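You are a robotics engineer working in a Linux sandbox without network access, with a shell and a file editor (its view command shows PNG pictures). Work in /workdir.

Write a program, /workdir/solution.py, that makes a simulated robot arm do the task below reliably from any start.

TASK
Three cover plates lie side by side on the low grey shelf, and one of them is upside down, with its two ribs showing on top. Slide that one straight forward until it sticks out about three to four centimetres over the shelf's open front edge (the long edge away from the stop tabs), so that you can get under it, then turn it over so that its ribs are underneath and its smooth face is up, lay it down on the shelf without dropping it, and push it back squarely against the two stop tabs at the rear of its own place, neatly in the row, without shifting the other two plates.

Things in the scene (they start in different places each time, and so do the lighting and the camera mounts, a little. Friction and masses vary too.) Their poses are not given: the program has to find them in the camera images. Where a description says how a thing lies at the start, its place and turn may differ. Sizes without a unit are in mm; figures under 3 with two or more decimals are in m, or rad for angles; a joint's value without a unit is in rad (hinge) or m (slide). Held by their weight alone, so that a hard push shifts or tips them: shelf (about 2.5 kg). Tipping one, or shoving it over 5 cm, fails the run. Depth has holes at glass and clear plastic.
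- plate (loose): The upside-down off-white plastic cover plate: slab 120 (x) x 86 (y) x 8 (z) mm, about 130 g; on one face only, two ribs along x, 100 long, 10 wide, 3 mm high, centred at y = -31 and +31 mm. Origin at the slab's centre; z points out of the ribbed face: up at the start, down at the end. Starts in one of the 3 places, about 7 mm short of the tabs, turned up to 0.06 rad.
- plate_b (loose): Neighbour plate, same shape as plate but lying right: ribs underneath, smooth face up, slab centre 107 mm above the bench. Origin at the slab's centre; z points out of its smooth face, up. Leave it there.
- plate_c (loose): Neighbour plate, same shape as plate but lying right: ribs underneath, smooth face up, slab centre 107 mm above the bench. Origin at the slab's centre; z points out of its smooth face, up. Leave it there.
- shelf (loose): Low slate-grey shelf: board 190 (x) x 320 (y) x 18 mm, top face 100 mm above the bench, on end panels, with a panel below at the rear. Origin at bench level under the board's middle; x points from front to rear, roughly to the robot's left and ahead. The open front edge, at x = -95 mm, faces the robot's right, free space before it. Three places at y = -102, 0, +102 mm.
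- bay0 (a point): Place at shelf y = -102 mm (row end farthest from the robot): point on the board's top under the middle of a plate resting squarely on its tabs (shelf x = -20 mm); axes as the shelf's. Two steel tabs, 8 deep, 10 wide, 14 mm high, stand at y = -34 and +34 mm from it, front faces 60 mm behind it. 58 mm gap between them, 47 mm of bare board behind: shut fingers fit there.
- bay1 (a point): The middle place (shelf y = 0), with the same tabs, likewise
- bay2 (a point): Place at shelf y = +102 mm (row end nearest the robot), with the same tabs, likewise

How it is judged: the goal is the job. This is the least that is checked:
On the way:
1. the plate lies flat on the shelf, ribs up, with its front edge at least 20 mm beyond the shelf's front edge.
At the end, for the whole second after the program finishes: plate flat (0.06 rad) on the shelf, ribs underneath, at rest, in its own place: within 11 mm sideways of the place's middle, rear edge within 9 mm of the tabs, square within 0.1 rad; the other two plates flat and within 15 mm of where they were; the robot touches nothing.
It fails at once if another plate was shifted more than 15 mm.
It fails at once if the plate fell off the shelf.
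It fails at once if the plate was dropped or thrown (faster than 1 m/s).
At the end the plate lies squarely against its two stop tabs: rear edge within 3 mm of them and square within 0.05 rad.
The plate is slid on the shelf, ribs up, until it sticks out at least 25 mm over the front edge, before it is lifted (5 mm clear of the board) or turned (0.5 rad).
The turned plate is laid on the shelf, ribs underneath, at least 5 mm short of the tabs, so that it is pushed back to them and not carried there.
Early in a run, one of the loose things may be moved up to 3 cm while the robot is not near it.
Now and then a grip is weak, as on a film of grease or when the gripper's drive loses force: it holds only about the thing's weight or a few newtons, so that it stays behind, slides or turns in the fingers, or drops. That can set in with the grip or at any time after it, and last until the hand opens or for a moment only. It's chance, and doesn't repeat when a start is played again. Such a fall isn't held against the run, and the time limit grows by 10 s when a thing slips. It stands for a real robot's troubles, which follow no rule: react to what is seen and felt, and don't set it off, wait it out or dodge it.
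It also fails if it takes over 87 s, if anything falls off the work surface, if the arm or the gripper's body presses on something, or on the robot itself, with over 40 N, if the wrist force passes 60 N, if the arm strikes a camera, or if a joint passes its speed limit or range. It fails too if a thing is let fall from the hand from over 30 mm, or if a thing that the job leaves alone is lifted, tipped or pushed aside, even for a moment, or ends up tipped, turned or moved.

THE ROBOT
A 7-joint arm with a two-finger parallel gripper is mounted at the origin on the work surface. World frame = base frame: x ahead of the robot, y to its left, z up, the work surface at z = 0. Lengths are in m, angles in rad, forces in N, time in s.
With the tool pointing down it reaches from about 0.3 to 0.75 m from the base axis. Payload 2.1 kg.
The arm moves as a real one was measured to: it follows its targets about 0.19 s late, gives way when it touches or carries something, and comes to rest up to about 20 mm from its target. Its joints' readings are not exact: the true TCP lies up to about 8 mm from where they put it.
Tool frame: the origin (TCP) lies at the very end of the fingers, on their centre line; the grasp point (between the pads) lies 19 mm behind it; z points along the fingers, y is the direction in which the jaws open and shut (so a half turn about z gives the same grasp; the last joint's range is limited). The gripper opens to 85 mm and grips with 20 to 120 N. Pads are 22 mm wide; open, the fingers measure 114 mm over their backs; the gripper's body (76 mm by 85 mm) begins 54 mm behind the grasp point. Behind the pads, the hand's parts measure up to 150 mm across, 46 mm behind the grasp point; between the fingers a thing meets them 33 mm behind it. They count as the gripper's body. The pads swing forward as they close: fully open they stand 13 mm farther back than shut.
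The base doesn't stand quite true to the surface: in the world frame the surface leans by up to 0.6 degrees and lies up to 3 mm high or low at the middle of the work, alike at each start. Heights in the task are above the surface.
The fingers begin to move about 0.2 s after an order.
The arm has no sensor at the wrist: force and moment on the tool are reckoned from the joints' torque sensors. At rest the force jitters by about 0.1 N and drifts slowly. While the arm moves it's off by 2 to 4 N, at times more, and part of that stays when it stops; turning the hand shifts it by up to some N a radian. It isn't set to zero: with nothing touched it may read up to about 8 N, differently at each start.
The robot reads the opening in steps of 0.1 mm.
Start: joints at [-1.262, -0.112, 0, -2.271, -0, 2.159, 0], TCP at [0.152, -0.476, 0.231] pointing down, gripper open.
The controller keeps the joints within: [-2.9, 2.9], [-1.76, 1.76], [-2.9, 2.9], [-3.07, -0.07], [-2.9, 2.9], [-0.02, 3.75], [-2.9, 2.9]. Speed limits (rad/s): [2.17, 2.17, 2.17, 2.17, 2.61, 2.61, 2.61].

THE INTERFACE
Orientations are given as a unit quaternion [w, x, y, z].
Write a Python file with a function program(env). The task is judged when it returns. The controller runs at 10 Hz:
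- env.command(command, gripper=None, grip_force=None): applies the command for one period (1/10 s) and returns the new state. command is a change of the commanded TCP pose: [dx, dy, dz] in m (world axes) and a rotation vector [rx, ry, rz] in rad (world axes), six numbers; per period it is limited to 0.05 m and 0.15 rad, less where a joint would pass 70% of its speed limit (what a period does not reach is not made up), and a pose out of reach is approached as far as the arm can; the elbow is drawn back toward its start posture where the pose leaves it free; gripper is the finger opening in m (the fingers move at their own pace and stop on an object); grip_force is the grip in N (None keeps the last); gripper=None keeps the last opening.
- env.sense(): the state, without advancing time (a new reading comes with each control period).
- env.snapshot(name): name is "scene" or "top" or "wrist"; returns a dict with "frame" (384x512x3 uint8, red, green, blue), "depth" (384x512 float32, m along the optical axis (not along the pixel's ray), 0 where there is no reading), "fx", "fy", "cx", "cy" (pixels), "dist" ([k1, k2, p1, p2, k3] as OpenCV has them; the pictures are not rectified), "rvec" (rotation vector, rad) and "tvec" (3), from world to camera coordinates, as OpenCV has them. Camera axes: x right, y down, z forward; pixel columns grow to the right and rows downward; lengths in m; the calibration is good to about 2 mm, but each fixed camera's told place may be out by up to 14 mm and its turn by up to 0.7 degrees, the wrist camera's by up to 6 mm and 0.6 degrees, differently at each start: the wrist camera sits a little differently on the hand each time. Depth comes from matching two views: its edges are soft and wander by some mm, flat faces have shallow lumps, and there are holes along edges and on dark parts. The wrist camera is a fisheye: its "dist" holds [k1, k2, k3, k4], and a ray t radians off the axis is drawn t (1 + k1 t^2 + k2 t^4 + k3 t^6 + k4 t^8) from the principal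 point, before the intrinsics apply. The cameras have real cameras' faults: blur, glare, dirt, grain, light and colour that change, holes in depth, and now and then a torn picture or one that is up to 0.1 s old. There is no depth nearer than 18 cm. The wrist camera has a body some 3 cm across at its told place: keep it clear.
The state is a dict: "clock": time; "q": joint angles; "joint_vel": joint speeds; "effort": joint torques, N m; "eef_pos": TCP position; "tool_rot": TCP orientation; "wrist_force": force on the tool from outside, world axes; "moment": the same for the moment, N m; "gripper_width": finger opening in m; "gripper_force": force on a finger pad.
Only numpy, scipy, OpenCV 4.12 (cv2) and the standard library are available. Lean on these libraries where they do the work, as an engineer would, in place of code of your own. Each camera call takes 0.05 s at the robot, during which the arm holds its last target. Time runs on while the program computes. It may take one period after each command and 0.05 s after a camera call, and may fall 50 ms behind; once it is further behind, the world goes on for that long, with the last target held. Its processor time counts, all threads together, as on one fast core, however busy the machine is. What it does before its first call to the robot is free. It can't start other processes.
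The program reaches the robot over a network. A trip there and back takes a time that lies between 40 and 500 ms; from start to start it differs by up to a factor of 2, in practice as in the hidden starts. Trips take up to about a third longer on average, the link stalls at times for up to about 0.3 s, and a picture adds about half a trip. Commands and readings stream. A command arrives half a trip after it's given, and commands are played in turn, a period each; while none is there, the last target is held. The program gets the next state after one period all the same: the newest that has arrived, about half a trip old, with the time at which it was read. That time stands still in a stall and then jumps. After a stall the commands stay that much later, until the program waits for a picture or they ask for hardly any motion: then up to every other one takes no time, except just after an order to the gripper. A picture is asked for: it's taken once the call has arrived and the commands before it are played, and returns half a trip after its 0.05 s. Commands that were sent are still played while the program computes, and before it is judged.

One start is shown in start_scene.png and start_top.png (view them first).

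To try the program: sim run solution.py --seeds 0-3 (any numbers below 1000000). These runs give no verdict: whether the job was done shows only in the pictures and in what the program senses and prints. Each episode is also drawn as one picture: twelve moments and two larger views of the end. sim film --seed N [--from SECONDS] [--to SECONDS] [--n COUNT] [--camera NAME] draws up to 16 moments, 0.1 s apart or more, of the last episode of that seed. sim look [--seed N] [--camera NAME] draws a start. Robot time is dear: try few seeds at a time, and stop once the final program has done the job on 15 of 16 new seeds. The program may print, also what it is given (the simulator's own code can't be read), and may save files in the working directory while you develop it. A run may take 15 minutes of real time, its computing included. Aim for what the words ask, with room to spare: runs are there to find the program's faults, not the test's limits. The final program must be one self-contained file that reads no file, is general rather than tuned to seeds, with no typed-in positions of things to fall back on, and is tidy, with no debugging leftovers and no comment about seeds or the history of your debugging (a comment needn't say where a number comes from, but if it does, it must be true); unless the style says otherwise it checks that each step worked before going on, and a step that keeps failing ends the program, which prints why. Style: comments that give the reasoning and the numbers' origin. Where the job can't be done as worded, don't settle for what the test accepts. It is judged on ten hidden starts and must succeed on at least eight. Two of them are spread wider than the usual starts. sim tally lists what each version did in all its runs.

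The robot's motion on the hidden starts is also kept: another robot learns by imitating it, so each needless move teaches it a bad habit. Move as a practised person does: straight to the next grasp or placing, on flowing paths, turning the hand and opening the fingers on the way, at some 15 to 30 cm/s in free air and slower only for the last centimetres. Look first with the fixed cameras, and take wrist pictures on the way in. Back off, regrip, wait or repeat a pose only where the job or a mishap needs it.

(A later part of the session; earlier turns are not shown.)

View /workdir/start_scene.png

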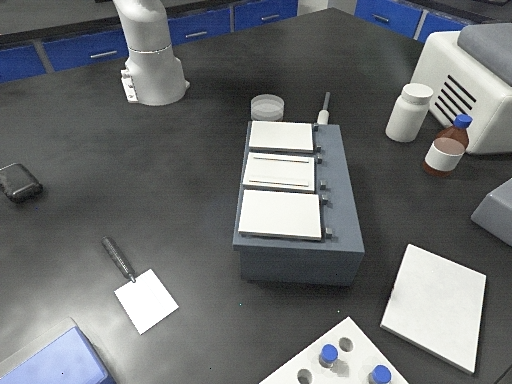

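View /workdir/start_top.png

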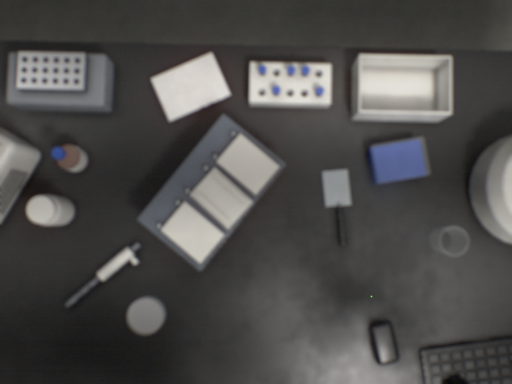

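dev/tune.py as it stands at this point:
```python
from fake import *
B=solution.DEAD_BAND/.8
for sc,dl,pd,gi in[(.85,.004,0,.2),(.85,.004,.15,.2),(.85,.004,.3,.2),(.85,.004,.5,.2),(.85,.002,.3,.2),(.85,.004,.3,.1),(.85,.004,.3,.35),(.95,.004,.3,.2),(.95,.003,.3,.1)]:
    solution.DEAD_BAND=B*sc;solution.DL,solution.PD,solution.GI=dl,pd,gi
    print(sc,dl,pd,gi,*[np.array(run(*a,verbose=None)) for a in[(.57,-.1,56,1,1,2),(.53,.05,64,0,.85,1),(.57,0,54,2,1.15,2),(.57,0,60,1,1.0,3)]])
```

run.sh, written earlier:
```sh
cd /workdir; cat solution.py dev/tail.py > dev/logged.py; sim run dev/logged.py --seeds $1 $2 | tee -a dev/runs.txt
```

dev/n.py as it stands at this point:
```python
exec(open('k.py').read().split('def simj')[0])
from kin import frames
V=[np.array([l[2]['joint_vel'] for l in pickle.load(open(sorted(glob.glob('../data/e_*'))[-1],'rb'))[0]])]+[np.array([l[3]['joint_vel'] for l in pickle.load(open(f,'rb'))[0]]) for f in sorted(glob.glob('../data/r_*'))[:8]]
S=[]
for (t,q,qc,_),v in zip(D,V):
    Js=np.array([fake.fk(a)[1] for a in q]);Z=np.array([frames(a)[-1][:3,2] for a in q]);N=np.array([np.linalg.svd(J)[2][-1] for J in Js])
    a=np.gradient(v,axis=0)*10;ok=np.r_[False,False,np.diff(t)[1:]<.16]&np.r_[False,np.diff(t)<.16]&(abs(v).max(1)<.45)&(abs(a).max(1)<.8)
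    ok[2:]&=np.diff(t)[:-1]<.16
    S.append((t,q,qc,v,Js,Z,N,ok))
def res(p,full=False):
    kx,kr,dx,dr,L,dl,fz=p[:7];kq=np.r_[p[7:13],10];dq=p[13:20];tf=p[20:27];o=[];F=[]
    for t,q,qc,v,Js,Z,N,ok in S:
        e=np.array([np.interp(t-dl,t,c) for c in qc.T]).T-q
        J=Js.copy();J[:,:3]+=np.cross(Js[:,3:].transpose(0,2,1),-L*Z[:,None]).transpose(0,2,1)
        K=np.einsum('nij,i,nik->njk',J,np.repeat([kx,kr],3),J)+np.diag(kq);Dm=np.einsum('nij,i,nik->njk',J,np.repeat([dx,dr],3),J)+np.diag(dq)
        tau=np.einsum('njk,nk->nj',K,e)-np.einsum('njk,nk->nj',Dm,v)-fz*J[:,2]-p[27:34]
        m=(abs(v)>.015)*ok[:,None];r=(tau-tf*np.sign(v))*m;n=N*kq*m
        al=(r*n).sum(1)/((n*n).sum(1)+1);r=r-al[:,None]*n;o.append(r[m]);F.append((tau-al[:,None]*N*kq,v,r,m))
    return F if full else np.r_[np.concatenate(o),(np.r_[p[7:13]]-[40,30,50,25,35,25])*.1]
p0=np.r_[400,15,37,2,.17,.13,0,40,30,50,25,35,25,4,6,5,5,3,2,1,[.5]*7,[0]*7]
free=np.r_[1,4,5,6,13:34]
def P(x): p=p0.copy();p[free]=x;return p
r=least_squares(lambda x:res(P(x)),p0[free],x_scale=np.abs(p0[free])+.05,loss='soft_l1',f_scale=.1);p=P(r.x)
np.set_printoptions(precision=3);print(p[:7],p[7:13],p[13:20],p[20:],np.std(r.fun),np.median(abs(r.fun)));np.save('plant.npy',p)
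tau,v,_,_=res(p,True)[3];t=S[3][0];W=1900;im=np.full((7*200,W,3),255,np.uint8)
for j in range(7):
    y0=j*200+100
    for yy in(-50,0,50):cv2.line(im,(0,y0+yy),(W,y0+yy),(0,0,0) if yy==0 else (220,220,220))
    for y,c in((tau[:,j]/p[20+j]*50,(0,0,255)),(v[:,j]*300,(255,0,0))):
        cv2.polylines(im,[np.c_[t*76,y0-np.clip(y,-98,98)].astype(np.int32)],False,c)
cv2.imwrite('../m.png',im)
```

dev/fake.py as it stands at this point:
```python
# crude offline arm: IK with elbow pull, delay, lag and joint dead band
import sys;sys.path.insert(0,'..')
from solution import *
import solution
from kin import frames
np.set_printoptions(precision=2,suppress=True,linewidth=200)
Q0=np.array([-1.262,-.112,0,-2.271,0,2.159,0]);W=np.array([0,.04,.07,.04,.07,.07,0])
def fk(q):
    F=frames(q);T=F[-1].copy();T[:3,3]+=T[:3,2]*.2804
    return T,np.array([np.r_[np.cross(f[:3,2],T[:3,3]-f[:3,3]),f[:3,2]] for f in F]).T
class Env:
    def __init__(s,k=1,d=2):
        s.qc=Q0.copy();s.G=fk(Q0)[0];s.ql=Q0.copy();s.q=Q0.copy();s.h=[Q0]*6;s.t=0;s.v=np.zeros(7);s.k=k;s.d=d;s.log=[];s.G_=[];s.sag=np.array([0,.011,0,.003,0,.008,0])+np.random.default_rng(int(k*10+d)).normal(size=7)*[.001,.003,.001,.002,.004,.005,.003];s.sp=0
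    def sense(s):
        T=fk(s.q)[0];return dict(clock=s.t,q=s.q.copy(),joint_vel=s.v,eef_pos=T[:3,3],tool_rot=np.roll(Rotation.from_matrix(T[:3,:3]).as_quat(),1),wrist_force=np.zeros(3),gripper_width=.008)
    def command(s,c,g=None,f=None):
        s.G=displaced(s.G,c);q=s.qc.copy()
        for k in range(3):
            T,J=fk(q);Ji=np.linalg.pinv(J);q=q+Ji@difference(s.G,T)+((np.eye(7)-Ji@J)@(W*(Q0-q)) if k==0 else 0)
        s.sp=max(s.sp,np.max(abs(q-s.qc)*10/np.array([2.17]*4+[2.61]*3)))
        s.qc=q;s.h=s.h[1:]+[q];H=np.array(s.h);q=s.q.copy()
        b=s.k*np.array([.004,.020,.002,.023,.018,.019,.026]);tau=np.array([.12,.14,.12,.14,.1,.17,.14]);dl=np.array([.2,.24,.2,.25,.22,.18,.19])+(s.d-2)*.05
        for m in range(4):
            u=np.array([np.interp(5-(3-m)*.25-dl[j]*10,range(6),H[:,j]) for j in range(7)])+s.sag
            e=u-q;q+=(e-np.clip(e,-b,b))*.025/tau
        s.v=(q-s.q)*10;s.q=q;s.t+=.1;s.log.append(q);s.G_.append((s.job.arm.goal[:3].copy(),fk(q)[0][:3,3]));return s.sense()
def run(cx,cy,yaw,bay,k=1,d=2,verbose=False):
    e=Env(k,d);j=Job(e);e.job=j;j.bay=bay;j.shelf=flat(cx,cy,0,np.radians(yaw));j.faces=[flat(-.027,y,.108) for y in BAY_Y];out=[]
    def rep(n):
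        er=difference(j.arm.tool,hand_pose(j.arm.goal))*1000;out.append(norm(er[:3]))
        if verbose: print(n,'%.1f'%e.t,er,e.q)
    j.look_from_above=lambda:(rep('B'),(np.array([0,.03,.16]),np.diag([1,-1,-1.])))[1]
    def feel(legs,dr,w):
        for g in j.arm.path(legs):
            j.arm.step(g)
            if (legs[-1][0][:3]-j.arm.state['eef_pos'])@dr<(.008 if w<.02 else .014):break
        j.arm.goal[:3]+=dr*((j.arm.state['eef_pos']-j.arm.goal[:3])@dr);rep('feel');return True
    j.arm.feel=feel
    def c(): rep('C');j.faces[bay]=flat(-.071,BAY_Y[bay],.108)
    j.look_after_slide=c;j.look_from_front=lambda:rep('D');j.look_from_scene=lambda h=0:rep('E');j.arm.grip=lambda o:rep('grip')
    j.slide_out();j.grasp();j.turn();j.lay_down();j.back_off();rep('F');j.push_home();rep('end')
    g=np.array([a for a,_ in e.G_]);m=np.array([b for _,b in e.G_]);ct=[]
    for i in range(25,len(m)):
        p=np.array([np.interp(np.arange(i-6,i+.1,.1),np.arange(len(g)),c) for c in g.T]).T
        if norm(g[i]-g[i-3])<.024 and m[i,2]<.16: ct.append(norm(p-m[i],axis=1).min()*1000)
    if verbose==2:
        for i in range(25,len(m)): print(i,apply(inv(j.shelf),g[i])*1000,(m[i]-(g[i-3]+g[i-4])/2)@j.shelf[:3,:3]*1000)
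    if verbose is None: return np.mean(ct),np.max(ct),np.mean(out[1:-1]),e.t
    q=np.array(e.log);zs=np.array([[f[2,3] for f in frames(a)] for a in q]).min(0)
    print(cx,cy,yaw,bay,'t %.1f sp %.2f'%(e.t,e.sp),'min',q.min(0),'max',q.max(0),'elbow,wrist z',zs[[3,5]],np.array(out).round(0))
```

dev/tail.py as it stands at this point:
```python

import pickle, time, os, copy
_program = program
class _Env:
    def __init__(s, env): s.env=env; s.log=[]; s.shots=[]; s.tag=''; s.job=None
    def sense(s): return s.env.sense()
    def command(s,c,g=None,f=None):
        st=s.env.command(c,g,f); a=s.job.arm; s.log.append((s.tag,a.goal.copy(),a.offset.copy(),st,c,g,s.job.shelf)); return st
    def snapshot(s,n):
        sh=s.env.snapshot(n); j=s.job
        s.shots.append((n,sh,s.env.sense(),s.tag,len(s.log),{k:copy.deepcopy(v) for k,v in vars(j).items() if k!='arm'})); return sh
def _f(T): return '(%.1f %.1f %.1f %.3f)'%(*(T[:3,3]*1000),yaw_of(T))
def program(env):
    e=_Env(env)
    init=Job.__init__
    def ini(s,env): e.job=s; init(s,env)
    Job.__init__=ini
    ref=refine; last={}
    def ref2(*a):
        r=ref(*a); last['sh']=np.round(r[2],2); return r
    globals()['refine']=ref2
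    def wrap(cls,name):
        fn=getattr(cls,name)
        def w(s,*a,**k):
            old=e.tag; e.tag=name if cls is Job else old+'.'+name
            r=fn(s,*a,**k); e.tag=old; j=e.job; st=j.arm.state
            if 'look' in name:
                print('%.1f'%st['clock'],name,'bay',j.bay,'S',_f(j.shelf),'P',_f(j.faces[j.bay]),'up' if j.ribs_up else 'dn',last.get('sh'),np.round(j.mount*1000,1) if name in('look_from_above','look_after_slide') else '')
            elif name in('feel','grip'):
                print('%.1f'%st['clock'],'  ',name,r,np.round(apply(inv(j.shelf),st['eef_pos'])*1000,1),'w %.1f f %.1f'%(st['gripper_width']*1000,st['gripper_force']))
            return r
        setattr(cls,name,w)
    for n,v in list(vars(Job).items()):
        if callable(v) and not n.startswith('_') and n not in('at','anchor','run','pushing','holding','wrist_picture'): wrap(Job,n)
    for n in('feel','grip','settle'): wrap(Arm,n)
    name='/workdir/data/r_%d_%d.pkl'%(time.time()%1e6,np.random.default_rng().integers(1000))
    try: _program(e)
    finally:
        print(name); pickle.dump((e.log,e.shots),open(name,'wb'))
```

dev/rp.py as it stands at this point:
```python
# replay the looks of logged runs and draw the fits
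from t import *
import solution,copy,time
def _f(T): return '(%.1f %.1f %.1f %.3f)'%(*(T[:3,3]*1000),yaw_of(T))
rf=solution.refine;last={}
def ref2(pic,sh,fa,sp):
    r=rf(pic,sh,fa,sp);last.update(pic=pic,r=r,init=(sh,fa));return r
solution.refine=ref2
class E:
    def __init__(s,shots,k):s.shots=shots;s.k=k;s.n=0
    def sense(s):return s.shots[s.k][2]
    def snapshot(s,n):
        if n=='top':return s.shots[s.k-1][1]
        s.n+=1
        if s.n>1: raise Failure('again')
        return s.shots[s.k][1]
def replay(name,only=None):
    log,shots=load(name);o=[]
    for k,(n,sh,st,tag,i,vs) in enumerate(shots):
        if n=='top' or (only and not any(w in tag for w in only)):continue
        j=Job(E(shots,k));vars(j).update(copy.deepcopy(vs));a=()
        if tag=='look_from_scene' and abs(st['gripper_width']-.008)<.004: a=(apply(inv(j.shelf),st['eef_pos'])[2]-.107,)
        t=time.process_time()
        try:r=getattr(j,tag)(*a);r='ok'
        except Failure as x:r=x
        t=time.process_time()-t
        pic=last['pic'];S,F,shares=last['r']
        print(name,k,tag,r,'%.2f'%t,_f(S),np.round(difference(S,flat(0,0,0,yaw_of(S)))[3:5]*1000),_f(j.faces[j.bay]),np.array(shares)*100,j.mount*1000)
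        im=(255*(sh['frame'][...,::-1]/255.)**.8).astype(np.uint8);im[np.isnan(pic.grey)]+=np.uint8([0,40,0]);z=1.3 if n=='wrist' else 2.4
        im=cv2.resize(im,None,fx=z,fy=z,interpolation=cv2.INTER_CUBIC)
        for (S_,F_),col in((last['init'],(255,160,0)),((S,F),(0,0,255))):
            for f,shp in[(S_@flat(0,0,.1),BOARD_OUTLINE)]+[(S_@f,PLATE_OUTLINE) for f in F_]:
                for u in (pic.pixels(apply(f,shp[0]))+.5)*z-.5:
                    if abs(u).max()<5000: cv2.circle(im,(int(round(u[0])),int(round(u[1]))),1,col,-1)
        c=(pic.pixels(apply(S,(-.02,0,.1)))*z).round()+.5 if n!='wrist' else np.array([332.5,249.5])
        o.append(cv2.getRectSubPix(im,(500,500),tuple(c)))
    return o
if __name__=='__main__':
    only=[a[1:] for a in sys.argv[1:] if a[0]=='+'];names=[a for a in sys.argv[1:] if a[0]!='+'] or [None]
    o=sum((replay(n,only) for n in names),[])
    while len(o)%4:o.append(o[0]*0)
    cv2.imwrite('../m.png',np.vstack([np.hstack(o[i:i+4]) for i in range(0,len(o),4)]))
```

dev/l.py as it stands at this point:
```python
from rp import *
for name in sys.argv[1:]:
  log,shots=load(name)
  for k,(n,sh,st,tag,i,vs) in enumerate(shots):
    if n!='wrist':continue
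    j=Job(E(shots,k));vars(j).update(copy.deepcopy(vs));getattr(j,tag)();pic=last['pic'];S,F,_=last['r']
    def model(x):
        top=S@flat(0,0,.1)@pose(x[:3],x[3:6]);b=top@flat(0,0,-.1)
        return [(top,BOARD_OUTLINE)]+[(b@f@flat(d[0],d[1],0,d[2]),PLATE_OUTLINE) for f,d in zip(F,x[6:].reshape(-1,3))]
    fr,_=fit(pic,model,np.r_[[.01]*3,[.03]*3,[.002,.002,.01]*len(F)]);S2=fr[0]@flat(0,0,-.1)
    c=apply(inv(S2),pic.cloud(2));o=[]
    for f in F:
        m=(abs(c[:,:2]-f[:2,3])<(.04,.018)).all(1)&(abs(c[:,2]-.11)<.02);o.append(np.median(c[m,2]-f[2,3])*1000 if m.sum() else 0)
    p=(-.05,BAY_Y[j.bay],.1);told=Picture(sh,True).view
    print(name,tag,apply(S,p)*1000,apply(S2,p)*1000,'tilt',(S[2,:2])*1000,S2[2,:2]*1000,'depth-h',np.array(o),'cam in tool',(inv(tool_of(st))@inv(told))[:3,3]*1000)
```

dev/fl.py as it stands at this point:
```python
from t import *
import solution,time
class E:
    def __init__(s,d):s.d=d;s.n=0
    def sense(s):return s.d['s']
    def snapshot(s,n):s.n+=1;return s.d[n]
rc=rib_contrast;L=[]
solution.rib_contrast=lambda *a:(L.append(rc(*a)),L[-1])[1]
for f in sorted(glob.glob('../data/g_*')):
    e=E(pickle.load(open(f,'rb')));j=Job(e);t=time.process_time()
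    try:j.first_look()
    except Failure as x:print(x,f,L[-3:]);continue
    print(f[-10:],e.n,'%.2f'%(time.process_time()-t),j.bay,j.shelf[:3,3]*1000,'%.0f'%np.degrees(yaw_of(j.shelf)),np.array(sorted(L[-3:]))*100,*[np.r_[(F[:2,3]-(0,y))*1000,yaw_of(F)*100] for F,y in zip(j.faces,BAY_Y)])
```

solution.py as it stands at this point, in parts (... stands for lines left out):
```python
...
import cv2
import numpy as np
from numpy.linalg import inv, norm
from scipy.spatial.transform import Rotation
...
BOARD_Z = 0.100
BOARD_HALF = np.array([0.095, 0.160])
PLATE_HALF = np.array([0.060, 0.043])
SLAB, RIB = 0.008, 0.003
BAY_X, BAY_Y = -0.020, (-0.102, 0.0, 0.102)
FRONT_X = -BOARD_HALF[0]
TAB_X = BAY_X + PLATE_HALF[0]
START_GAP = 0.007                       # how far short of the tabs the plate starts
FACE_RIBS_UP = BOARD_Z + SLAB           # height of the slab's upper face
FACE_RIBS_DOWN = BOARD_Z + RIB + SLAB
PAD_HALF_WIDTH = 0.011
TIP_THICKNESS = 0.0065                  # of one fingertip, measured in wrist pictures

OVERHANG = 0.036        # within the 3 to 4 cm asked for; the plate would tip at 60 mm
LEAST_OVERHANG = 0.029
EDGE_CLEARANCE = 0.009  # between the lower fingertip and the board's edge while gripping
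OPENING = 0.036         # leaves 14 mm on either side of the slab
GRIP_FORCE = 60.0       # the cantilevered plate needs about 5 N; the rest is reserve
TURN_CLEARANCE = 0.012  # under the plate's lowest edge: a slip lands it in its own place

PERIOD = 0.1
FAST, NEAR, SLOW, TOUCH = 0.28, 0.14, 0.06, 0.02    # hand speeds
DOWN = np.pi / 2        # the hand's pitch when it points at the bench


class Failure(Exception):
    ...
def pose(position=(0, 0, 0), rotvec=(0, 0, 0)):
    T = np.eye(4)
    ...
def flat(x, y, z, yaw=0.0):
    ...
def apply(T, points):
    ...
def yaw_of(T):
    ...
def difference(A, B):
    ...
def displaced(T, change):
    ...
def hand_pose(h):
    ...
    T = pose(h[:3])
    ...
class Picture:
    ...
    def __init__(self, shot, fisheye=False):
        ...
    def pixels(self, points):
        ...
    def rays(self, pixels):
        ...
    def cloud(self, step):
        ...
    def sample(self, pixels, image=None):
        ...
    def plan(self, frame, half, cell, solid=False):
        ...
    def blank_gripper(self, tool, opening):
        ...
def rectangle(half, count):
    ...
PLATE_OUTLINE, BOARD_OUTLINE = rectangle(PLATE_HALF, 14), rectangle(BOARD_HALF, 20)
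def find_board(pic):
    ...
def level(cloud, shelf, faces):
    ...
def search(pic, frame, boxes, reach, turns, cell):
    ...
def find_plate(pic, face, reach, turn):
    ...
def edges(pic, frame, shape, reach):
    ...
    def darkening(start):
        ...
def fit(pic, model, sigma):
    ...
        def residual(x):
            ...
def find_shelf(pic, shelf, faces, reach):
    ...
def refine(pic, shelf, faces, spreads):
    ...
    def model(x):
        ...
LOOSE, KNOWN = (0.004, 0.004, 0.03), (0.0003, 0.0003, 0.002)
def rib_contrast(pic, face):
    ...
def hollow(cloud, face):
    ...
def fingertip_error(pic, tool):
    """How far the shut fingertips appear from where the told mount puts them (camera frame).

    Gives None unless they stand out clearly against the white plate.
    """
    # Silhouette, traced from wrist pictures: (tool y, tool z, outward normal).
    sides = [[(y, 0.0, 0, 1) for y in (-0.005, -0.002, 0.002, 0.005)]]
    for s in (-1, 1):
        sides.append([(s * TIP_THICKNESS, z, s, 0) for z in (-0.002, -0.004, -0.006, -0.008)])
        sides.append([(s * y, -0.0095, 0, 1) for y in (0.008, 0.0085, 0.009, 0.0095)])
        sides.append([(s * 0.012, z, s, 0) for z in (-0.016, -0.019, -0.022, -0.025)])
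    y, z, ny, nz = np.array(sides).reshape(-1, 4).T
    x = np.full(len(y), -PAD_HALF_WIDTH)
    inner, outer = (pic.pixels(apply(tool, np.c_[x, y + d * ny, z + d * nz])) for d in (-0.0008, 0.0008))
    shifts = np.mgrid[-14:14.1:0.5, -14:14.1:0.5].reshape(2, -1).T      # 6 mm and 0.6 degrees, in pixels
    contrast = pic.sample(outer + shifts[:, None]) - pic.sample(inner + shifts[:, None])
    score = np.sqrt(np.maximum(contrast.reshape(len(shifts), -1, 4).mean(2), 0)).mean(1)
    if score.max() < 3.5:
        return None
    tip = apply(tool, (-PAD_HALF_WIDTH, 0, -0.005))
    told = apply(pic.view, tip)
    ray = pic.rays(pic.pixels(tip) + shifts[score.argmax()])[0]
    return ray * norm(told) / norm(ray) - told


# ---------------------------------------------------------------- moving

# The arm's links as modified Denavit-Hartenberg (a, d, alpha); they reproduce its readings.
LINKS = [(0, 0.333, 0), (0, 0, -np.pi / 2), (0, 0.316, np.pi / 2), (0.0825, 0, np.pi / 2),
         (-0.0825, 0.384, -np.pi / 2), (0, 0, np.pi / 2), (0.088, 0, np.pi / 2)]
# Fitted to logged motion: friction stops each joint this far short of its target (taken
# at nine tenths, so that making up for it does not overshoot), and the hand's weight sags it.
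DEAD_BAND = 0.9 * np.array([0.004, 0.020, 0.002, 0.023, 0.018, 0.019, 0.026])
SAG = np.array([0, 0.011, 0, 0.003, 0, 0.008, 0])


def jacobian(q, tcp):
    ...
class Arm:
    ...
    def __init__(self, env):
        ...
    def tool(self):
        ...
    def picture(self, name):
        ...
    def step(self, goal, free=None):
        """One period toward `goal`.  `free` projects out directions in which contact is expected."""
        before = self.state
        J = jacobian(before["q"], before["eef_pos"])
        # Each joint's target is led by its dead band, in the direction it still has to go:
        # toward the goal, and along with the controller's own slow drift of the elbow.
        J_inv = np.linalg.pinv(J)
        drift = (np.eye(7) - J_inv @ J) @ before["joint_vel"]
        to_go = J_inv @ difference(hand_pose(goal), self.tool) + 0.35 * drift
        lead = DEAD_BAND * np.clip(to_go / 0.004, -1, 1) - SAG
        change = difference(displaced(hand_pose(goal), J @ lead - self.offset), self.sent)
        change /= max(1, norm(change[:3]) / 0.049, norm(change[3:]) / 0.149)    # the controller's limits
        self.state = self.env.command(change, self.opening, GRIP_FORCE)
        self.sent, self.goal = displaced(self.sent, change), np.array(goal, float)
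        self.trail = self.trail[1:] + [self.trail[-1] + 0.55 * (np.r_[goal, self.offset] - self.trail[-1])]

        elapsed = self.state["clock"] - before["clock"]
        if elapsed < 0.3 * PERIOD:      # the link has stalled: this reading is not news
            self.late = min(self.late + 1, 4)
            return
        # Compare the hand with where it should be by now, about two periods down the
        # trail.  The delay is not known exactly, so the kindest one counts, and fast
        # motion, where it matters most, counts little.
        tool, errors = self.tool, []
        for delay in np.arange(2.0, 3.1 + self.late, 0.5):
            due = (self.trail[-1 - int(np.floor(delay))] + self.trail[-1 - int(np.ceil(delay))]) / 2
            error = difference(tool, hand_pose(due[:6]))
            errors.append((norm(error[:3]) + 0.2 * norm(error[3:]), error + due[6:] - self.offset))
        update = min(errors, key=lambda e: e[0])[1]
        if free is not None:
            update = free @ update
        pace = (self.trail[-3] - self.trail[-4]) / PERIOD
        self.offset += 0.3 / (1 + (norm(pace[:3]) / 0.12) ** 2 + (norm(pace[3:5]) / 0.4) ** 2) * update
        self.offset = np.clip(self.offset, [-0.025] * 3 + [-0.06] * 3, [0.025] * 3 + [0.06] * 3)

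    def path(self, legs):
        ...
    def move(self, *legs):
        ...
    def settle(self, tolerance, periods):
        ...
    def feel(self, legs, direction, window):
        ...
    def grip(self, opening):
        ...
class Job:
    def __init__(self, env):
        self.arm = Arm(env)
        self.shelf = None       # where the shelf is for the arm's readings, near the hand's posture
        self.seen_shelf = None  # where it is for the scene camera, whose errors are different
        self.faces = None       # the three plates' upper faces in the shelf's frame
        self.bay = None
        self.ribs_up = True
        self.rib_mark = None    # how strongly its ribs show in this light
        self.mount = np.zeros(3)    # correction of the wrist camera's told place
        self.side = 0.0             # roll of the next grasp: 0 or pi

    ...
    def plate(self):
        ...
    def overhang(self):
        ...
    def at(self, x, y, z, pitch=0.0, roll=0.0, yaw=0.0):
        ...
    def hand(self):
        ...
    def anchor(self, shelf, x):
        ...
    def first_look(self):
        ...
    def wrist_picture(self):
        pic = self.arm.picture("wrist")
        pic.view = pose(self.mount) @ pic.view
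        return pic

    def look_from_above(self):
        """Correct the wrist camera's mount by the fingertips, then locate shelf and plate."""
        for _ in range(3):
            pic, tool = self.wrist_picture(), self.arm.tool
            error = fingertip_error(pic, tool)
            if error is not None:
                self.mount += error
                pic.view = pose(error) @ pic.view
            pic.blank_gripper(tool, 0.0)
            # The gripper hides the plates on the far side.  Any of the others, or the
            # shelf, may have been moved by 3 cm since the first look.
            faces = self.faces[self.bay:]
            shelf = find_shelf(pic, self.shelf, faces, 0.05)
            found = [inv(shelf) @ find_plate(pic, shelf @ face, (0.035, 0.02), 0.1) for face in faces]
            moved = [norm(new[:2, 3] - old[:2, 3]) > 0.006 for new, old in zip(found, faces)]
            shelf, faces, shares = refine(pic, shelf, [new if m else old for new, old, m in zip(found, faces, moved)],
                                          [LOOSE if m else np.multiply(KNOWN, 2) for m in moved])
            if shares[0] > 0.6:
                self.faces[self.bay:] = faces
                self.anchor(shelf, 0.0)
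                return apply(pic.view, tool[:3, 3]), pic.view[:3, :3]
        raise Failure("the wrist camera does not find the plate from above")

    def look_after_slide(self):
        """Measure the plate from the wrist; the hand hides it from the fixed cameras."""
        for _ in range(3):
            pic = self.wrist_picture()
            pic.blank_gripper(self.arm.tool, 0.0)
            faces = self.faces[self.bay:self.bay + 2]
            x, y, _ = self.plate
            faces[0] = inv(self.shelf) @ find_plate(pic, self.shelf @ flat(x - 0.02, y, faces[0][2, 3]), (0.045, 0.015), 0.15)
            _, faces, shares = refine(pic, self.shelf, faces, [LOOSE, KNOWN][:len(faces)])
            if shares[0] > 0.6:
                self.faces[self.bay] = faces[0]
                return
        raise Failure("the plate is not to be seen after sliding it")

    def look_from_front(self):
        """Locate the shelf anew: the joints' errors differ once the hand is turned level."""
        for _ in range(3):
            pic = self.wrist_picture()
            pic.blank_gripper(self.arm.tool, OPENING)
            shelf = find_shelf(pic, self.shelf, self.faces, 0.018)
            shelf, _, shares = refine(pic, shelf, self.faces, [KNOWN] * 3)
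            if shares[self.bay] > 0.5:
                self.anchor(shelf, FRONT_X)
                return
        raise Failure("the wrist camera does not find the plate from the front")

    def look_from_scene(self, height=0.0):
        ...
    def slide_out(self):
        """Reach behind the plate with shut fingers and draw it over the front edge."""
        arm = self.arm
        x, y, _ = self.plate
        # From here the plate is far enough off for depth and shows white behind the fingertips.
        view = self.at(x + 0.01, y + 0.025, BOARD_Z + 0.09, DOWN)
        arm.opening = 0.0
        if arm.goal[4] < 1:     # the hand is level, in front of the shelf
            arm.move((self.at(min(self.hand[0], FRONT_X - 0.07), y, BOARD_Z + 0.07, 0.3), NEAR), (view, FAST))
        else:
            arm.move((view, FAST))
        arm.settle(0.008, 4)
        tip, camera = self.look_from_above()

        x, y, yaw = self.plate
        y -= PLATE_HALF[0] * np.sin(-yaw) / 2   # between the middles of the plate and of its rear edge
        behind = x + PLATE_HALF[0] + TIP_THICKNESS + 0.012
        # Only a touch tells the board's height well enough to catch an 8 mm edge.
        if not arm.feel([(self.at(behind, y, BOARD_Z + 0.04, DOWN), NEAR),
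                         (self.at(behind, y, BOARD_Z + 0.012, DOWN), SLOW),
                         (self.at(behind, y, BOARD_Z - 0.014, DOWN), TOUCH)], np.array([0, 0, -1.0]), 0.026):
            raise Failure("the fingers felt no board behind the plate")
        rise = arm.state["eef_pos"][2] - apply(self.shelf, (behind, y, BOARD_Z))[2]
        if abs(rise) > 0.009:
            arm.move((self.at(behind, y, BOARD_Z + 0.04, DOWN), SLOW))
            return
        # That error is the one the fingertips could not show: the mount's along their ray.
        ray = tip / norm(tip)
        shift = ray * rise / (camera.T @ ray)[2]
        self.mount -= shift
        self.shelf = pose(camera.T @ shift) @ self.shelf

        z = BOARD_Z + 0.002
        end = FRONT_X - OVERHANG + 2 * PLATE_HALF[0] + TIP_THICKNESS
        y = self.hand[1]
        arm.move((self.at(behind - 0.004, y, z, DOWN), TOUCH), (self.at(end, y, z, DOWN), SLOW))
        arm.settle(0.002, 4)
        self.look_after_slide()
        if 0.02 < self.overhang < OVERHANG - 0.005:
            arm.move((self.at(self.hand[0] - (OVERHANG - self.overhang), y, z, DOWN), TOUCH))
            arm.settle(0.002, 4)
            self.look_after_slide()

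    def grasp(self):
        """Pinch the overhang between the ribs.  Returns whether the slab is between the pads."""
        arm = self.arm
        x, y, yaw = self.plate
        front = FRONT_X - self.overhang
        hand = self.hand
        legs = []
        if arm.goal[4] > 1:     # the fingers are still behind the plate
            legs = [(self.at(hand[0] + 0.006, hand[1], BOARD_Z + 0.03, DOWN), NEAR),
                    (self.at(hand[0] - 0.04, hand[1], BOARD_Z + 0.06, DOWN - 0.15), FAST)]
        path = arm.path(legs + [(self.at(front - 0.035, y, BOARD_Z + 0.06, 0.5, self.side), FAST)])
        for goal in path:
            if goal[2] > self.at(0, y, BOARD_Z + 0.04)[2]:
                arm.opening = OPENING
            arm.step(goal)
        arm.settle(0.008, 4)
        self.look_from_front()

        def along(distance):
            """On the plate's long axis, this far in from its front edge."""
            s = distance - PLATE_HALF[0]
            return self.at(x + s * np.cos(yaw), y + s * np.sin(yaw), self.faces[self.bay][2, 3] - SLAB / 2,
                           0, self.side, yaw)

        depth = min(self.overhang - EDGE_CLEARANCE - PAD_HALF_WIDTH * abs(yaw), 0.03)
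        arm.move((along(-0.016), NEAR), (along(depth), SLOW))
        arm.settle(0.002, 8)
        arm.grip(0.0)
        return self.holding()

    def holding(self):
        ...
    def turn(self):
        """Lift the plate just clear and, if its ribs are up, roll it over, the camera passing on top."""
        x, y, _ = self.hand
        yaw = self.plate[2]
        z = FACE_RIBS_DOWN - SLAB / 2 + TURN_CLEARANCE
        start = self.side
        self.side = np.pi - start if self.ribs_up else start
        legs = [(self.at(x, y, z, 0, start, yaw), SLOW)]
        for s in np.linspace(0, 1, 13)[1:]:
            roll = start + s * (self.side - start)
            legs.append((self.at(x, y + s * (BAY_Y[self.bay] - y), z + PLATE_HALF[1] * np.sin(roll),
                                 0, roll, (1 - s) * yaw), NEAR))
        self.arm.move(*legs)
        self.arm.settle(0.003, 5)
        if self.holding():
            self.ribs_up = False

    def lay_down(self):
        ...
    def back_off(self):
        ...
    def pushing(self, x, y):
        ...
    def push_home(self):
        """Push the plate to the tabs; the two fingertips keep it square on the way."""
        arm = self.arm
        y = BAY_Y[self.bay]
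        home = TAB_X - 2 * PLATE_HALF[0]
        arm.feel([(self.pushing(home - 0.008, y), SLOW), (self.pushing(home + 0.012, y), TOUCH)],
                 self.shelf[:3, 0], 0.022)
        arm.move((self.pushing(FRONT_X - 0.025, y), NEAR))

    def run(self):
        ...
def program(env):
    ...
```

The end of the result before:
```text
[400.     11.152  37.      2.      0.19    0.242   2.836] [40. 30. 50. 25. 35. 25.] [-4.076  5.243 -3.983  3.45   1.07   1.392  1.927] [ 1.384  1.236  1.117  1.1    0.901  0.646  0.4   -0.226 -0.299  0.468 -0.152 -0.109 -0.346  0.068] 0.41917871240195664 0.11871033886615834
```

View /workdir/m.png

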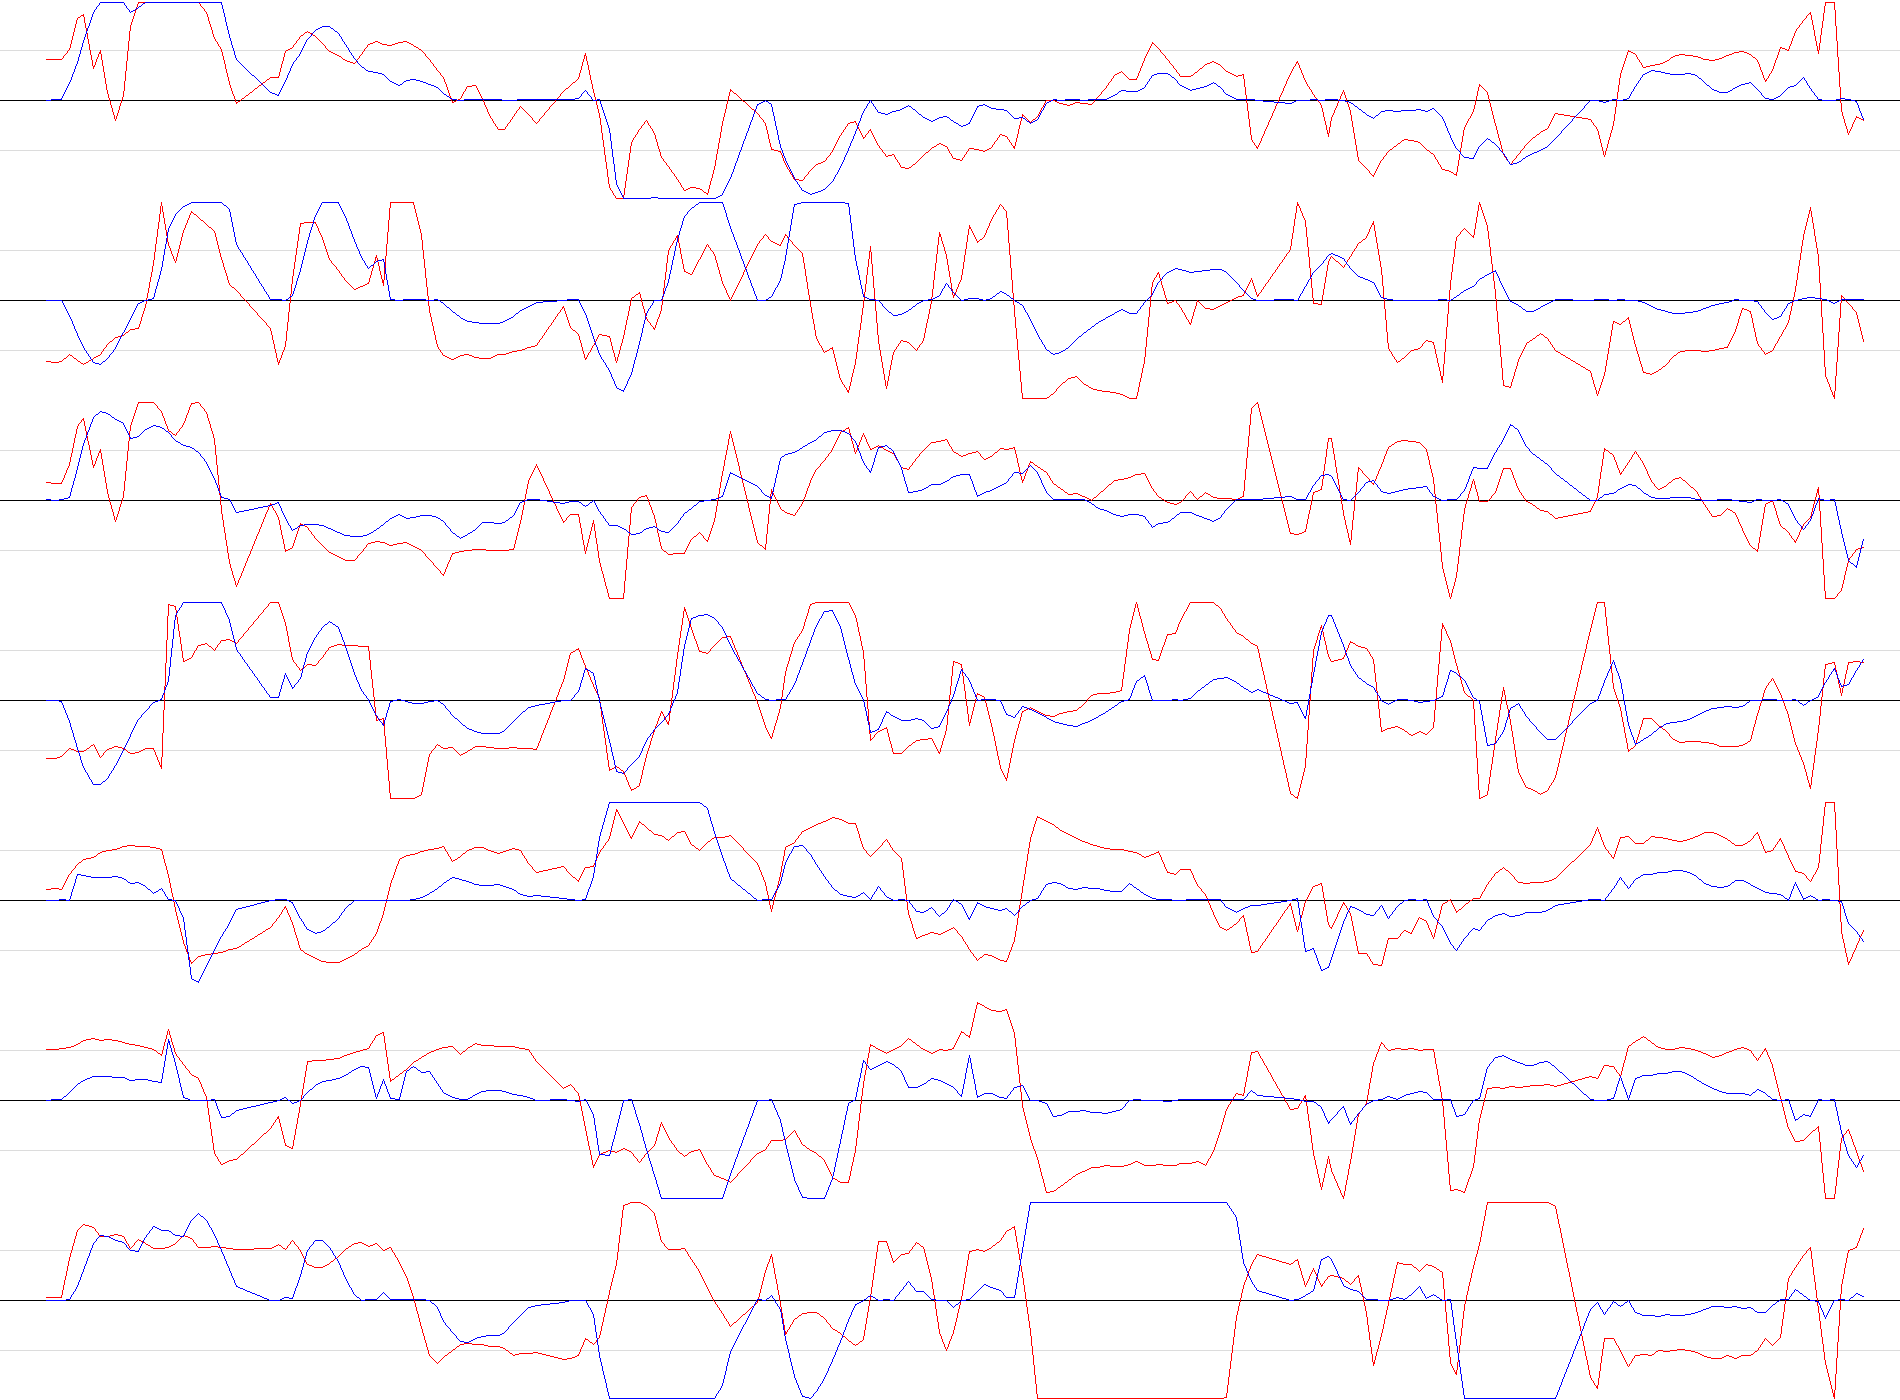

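```bash
cd /workdir/dev; python3 - <<'E'
s=open('n.py').read()
s=s.replace("Z=np.array([frames(a)[-1][:3,2] for a in q])","Z=np.array([frames(a)[-1][:3,:3] for a in q])").replace("-L*Z[:,None]","-L*Z[:,None,:,2]")
s=s.replace("-p[27:34]","-p[27:34]-np.einsum('nij,ni->nj',J[:,3:],np.cross(Z@p[34:37],[0,0,1]))").replace("[0]*7]","[0]*10]").replace(".17,.13",".1734,.13")
s=s.replace("free=np.r_[1,4,5,6,13:34]","import os;free=eval(os.environ['FREE'])").replace("p[20:],","p[20:27],p[27:],")
open('n.py','w').write(s)
E
for F in 'np.r_[5,6,13:37]' 'np.r_[1,5,6,20:37]' 'np.r_[5,6,20:27,34:37]' 'np.r_[5,6,20:37]'; do FREE=$F python3 n.py; done
```

```text
[400.     15.     37.      2.      0.173   0.242   3.574] [40. 30. 50. 25. 35. 25.] [-4.404  5.149 -3.107  3.469  0.805  1.637  1.506] [1.408 1.239 1.107 1.074 0.969 0.701 0.499] [-0.266 -0.01   0.446 -0.325 -0.106 -0.338  0.036 -0.083  0.096 -0.075] 0.4276508888529242 0.10375824044342982
[400.     13.043  37.      2.      0.173   0.216   3.961] [40. 30. 50. 25. 35. 25.] [4. 6. 5. 5. 3. 2. 1.] [1.002 1.273 0.709 1.035 0.82  0.68  0.532] [-0.278  0.271  0.441 -0.523 -0.084 -0.362  0.055 -0.124  0.073 -0.166] 0.4712687649965716 0.10054963358433525
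[400.     15.     37.      2.      0.173   0.218   3.51 ] [40. 30. 50. 25. 35. 25.] [4. 6. 5. 5. 3. 2. 1.] [0.939 1.283 0.589 1.088 0.813 0.544 0.581] [ 0.     0.     0.     0.     0.     0.     0.    -0.239  0.176  0.229] 0.4809345036237536 0.11903654217692998
[400.     15.     37.      2.      0.173   0.217   4.031] [40. 30. 50. 25. 35. 25.] [4. 6. 5. 5. 3. 2. 1.] [0.967 1.286 0.699 1.006 0.826 0.721 0.552] [-0.3    0.278  0.437 -0.535 -0.095 -0.369  0.041 -0.13   0.078 -0.161] 0.4751692686813202 0.09796082254929894
```

```bash
cd /workdir/dev; FREE='np.r_[5,6,20:34]' python3 n.py; cd ..; python3 - <<'E'
s=open('solution.py').read()
a=s.index("# Fitted to logged motion");b=s.index("class Arm")
s=s[:a]+'''HAND_LENGTH = 0.1734    # flange to TCP
# The arm gives way like a spring at the flange in parallel with one at each joint.  These
# stiffnesses explain logged motion well; friction and unbalanced load were fitted to it.
FLANGE_STIFFNESS = np.diag([400, 400, 400, 15, 15, 15])
JOINT_STIFFNESS = np.diag([40, 30, 50, 25, 35, 25, 10])
FRICTION = 0.8 * np.array([0.95, 1.27, 0.65, 1.03, 0.82, 0.68, 0.50])   # N m; 0.8 avoids overshoot
LOAD_TORQUE, LOAD_WEIGHT = np.array([-0.3, 0.1, 0.4, -0.4, -0.1, -0.35, 0.05]), 3.8
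DL,PD,GI,LAG=.004,.35,.3,0


def jacobians(q):
    """The Jacobians of the flange and of the TCP."""
    T, frames = np.eye(4), []
    for (a, d, alpha), angle in zip(LINKS, q):
        T = T @ pose((a, 0, 0), (alpha, 0, 0)) @ flat(0, 0, d, angle)
        frames.append(T)
    origins, axes = np.array(frames)[:, :3, 3], np.array(frames)[:, :3, 2]
    return [np.c_[np.cross(axes, apply(T, (0, 0, z)) - origins), axes].T for z in (0, HAND_LENGTH)]


'''+s[b:]
s=s.replace("(0.088, 0, np.pi / 2)]","(0.088, 0.107, np.pi / 2)]")
s=s.replace('J = jacobian(before["q"], before["eef_pos"])','J_flange, J = jacobians(before["q"])')
s=s.replace("+ 0.35 * drift","+ PD * drift").replace("self.offset += 0.3 /","self.offset += GI /")
s=s.replace("        lead = DEAD_BAND * np.clip(to_go / 0.004, -1, 1) - SAG\n","""        torque = FRICTION * np.clip(to_go / DL, -1, 1) + LOAD_TORQUE + LOAD_WEIGHT * J_flange[2]
        lead = np.linalg.solve(J_flange.T @ FLANGE_STIFFNESS @ J_flange + JOINT_STIFFNESS, torque)
""")
open('solution.py','w').write(s)
f=open('dev/fake.py').read()
a=f.index("        b=s.k*np.array");b=f.index("        s.v=(q-s.q)*10")
f=f[:a]+'''        tf=s.k*np.array([.97,1.28,.7,1.03,.82,.7,.53]);dl=.2+(s.d-2)*.05;Jf=jacobians(q)[0];Rm=fk(q)[0][:3,:3]
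        K=Jf.T@FLANGE_STIFFNESS@Jf+JOINT_STIFFNESS;Dm=Jf.T@np.diag([37]*3+[2]*3)@Jf+np.diag([4,6,5,5,3,2,1.])
        M=Jf[:3].T@Jf[:3]*2.5+np.diag([.5,.7,.4,.4,.15,.15,.1]);A=Dm+M/.025
        bias=np.array([-.3,.278,.437,-.535,-.095,-.369,.041])+4*Jf[2]+Jf[3:].T@np.cross(Rm@[-.13,.078,-.161],[0,0,1])+s.sag
        for m in range(4):
            u=np.array([np.interp(5-(3-m)*.25-dl*10,range(6),H[:,j]) for j in range(7)])
            tau=K@(u-q)-bias+M@s.w/.025;w=s.w.copy()
            for it in range(12):
                for j in range(7):
                    r=tau[j]-A[j]@w+A[j,j]*w[j];w[j]=(r-min(max(r,-tf[j]),tf[j]))/A[j,j]
            s.w=w;q=q+w*.025
'''+f[b:]
a=f.index("s.sag=np.array");b=f.index("s.sp=0")
f=f[:a]+"s.w=np.zeros(7);s.sag=np.random.default_rng(int(k*10+d)).normal(size=7)*[.2,.3,.2,.2,.1,.1,.05];"+f[b:]
open('dev/fake.py','w').write(f)
E
cd dev; cat > tune.py <<'E'
from fake import *
from multiprocessing import Pool
B=solution.FRICTION/.8
def f(c):
    sc,dl,pd,gi=c
    solution.FRICTION=B*sc;solution.DL,solution.PD,solution.GI=dl,pd,gi
    return c,*[np.array(run(*a,verbose=None)) for a in[(.57,-.1,56,1,1,2),(.53,.05,64,0,.8,1),(.57,0,54,2,1.15,2),(.57,0,60,1,.9,3)]]
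for r in Pool(4).map(f,[(0,.004,.35,.3),(.8,.004,.35,.3),(.8,.004,0,.3),(.8,.008,.35,.3),(.6,.004,.35,.3),(.6,.008,.35,.3),(.8,.004,.35,.15),(.8,.008,.35,.15),(.9,.006,.35,.2),(.8,.015,.35,.2),(.8,.008,.35,.05),(.8,.008,.6,.2)]):print(*r)
E
OMP_NUM_THREADS=1 python3 tune.py
```

```text
[400.     15.     37.      2.      0.173   0.216   2.884] [40. 30. 50. 25. 35. 25.] [4. 6. 5. 5. 3. 2. 1.] [0.96  1.272 0.721 1.024 0.821 0.721 0.545] [-0.281 -0.247  0.481 -0.192 -0.105 -0.392  0.064  0.     0.     0.   ] 0.48007626096158584 0.10247344768143825
(0, 0.004, 0.35, 0.3) [ 3.48 12.81  3.22 21.6 ] [ 3.07 12.47  2.87 21.6 ] [ 3.34 10.24  3.3  21.6 ] [ 3.27 12.16  3.09 22.  ]
(0.8, 0.004, 0.35, 0.3) [ 1.68  7.27  1.95 19.8 ] [ 1.58  6.75  1.51 20.9 ] [ 2.21  8.03  1.63 20.6 ] [ 1.68  6.98  1.81 20.5 ]
(0.8, 0.004, 0, 0.3) [ 2.55  7.85  2.86 20.5 ] [ 2.24  7.67  2.26 21.  ] [ 2.66  8.49  1.6  20.9 ] [ 2.55  7.45  2.41 20.8 ]
(0.8, 0.008, 0.35, 0.3) [ 1.74  7.72  2.08 20.1 ] [ 1.63  6.75  1.75 21.2 ] [ 2.24  8.09  1.64 20.6 ] [ 1.69  7.01  1.92 20.6 ]
(0.6, 0.004, 0.35, 0.3) [ 2.12 10.17  2.25 20.9 ] [ 1.84  7.14  1.92 21.  ] [ 2.55  8.28  1.96 21.  ] [ 1.78  7.1   1.86 20.7 ]
(0.6, 0.008, 0.35, 0.3) [ 2.14 10.18  2.21 20.9 ] [ 1.83  7.11  1.98 21.3 ] [ 2.59  8.25  2.06 21.  ] [ 1.79  6.96  1.93 20.7 ]
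(0.8, 0.004, 0.35, 0.15) [ 1.75  7.87  1.73 19.9 ] [ 1.57  7.25  1.68 20.2 ] [ 2.39  8.26  1.86 20.8 ] [ 1.55  7.5   1.64 20.4 ]
(0.8, 0.008, 0.35, 0.15) [ 1.78  7.96  2.09 19.7 ] [ 1.63  7.26  1.8  20.5 ] [ 2.46  8.22  1.87 20.8 ] [ 1.55  7.58  1.65 20.5 ]
(0.9, 0.006, 0.35, 0.2) [ 1.63  7.43  1.84 19.8 ] [ 1.56  6.81  1.5  20.6 ] [ 2.11  7.9   1.65 20.4 ] [ 1.62  7.17  1.93 20.4 ]
(0.8, 0.015, 0.35, 0.2) [ 1.93  7.78  1.99 20.3 ] [ 1.78  7.06  1.87 20.6 ] [ 2.56  7.11  2.22 20.7 ] [ 1.62  7.34  1.83 20.6 ]
(0.8, 0.008, 0.35, 0.05) [ 1.84  8.91  2.31 19.5 ] [ 1.41  7.83  1.55 19.9 ] [ 2.69  8.65  2.4  21.1 ] [ 1.52  8.35  1.97 20.1 ]
(0.8, 0.008, 0.6, 0.2) [ 1.75  7.55  2.23 20.  ] [ 1.73  6.94  1.77 20.6 ] [ 2.23  7.96  1.84 20.8 ] [ 1.61  7.18  1.81 20.2 ]
```

```bash
cd /workdir; python3 - <<'E'
s=open('solution.py').read()
s=s.replace("DL,PD,GI,LAG=.004,.35,.3,0\n","").replace("+ PD * drift","+ 0.35 * drift").replace("self.offset += GI /","self.offset += 0.2 /").replace("to_go / DL","to_go / 0.006")
s=s.replace("np.array([-0.3, 0.1, 0.4, -0.4, -0.1, -0.35, 0.05]), 3.8","np.array([-0.28, -0.25, 0.48, -0.19, -0.10, -0.39, 0.06]), 2.9")
s=s.replace("# Each joint's target is led by its dead band, in the direction it still has to go:\n        # toward the goal, and along","# Lead the target by just enough to overcome each joint's friction in the direction it\n        # still has to go: toward the goal, and along").replace(" with the controller's own slow drift of the elbow."," with the controller's drift of the elbow.")
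s=s.replace('''        pic = self.arm.picture("wrist")
        pic.view = pose(self.mount) @ pic.view
        return pic
''','''        """A wrist picture with its mount corrected, and the tool's pose when it was taken."""
        pic = self.arm.picture("wrist")
        tool = inv(pic.view) @ self.told_mount
        pic.view = pose(self.mount) @ pic.view
        return pic, tool
''')
s=s.replace("pic, tool = self.wrist_picture(), self.arm.tool","pic, tool = self.wrist_picture()").replace("pic = self.wrist_picture()\n            pic.blank_gripper(self.arm.tool,","pic, tool = self.wrist_picture()\n            pic.blank_gripper(tool,")
s=s.replace("""        self.mount = np.zeros(3) ""","""        self.told_mount = self.arm.picture("wrist").view @ self.arm.tool    # exact only at rest
        self.mount = np.zeros(3) """)
s=s.replace("arm.settle(0.008, 4)","arm.settle(0.005, 4)")
s=s.replace("z = BOARD_Z + 0.002\n","z = BOARD_Z + 0.003\n").replace("2 * PLATE_HALF[0] + TIP_THICKNESS\n","2 * PLATE_HALF[0] + TIP_THICKNESS + 0.002\n")
s=s.replace("z = FACE_RIBS_DOWN - SLAB / 2 + TURN_CLEARANCE","z = FACE_RIBS_DOWN - SLAB / 2 + TURN_CLEARANCE").replace("TURN_CLEARANCE = 0.012","TURN_CLEARANCE = 0.014")
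s=s.replace("z + PLATE_HALF[1] * np.sin(roll),","z + PLATE_HALF[1] * abs(np.sin(roll)) ** 0.6,")
s=s.replace("""arm.feel([(self.pushing(home - 0.008, y), SLOW), (self.pushing(home + 0.012, y), TOUCH)],
                 self.shelf[:3, 0], 0.022)""","""arm.feel([(self.pushing(home - 0.004, y), SLOW), (self.pushing(home + 0.020, y), TOUCH)],
                 self.shelf[:3, 0], 0.03)""")
open('solution.py','w').write(s)
t=open('dev/tail.py').read()
t=t.replace("e.job=s; init(s,env)","e.job=s; e.tag='init'; init(s,env)")
t=t.replace("            r=fn(s,*a,**k);","            if name=='push_home' and EXTRA: e.tag='extra'; e.snapshot('wrist'); e.tag=name\n            r=fn(s,*a,**k);").replace("_program = program","_program = program; EXTRA=True")
open('dev/tail.py','w').write(t)
r=open('dev/rp.py').read()
r=r.replace("if n=='top' or","if n=='top' or tag in('init','extra') or").replace("j=Job(E(shots,k));vars(j)","j=Job.__new__(Job);j.arm=Arm(E(shots,k));vars(j)")
open('dev/rp.py','w').write(r)
E
sed -i 's/def snapshot(s,n):s.n+=1/def snapshot(s,n):s.n+=1/' dev/fl.py; sed -i 's/    def sense(s):$/    def snapshot(s,n): return dict(fx=1,fy=1,cx=1,cy=1,dist=[0]*4,rvec=[0]*3,tvec=[0]*3,depth=None,frame=np.zeros((9,9,3),np.uint8))\n    def sense(s):/' dev/fake.py;  sh dev/run.sh 3-5
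```

```text
seed 3: ran (10.07 s, 0.12 s of it while the program computed)
  peaks (forces smoothed over 0.04 s; joint_speed as a share of its limit): {'wrist_N': 11.64, 'joint_speed': 0.25}
  printed:
    0.6 first_look bay 2 S (587.4 66.1 -6.7 1.103) P (-26.5 105.0 108.0 -0.037) up [1.   1.   0.79] 
    4.0 look_from_above bay 2 S (580.6 65.7 1.9 1.101) P (-26.7 105.0 108.0 -0.036) up [0.72] [ 1.3  3.2 -0.6]
    6.3    feel True [ 51.4 103.6 100.1] w 0.0 f 3.9
    Stopped: the plate is not to be seen after sliding it
    /workdir/data/r_219719_50.pkl
seed 4: ran (27.19 s, 0.3 s of it while the program computed)
  peaks (forces smoothed over 0.04 s; joint_speed as a share of its limit): {'wrist_N': 13.02, 'joint_speed': 0.5}
  printed:
    0.6 first_look bay 2 S (574.0 -20.3 7.9 1.072) P (-25.9 104.5 108.0 -0.039) up [1. 1. 1.] 
    3.8 look_from_above bay 2 S (588.4 -25.5 -3.5 1.085) P (-26.0 104.4 108.0 -0.040) up [1.] [ 0.6 -0.3  0. ]
    6.1    feel True [ 51.5 102.  105.4] w 0.0 f 4.4
    8.2 look_after_slide bay 2 S (585.6 -24.2 1.9 1.085) P (-70.8 102.2 108.0 -0.023) up [0.97] [0.9 0.9 6.1]
    10.9 look_from_front bay 2 S (572.0 -21.5 -4.2 1.088) P (-70.8 102.2 108.0 -0.023) up [0.   0.42 1.  ] 
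    14.3    grip None [-104.6  102.6  104.9] w 6.6 f 60.9
    18.1 look_from_scene bay 2 S (572.0 -21.5 -4.2 1.088) P (-70.6 102.6 125.0 -0.007) dn [0.93 1.   1.  ] 
    19.2    feel True [-104.9  101.4  107.6] w 6.6 f 60.8
    19.8    grip None [-104.    99.3  111.1] w 36.0 f 0.0
    22.0 look_from_scene bay 2 S (572.0 -21.5 -4.2 1.088) P (-72.1 102.7 111.0 0.000) dn [1. 1. 1.] 
    24.7    feel True [-71.9 101.9 116.3] w 36.0 f 2.6
    25.8 look_from_scene bay 2 S (572.0 -21.5 -4.2 1.088) P (-19.8 103.4 111.0 -0.008) dn [1. 1. 1.] 
    The plate lies ribs down against its tabs.
    /workdir/data/r_219719_603.pkl
seed 5: ran (26.67 s, 0.38 s of it while the program computed)
  peaks (forces smoothed over 0.04 s; joint_speed as a share of its limit): {'wrist_N': 9.88, 'joint_speed': 0.51}
  printed:
    0.7 first_look bay 1 S (549.8 -17.9 0.9 0.924) P (-28.2 -1.5 108.0 -0.041) up [1. 1. 1.] 
    3.9 look_from_above bay 1 S (553.7 -20.2 -1.4 0.921) P (-28.4 -1.5 108.0 -0.040) up [1. 1.] [ 2.2 -2.2  0.2]
    6.1    feel True [ 49.2  -3.8 103.3] w 0.0 f 4.0
    8.0 look_after_slide bay 1 S (552.1 -19.3 1.8 0.921) P (-70.4 -2.2 108.0 -0.016) up [1. 1.] [ 2.4 -1.5  3.9]
    10.7 look_from_front bay 1 S (539.7 -13.6 -4.8 0.933) P (-70.4 -2.2 108.0 -0.016) up [0.38 1.   1.  ] 
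    14.1    grip None [-104.4   -2.   105.3] w 6.6 f 60.7
    17.8 look_from_scene bay 1 S (539.7 -13.6 -4.8 0.933) P (-68.7 -0.8 125.2 -0.007) dn [0.79 1.   0.84] 
    18.9    feel True [-104.8    0.4  108.5] w 6.6 f 60.7
    19.4    grip None [-103.7   -1.5  111.1] w 33.7 f 0.0
    21.6 look_from_scene bay 1 S (539.7 -13.6 -4.8 0.933) P (-69.8 1.8 111.0 -0.013) dn [1. 1. 1.] 
    24.2    feel True [-74.1  -0.9 116.3] w 36.0 f 2.6
    25.2 look_from_scene bay 1 S (539.7 -13.6 -4.8 0.933) P (-19.5 1.5 111.0 0.007) dn [1. 1. 1.] 
    The plate lies ribs down against its tabs.
    /workdir/data/r_219719_386.pkl
seed 3 drawn, picture: /workdir/pics/film_37_3.png
seed 4 drawn, picture: /workdir/pics/film_37_4.png
seed 5 drawn, picture: /workdir/pics/film_37_5.png
3 run
```

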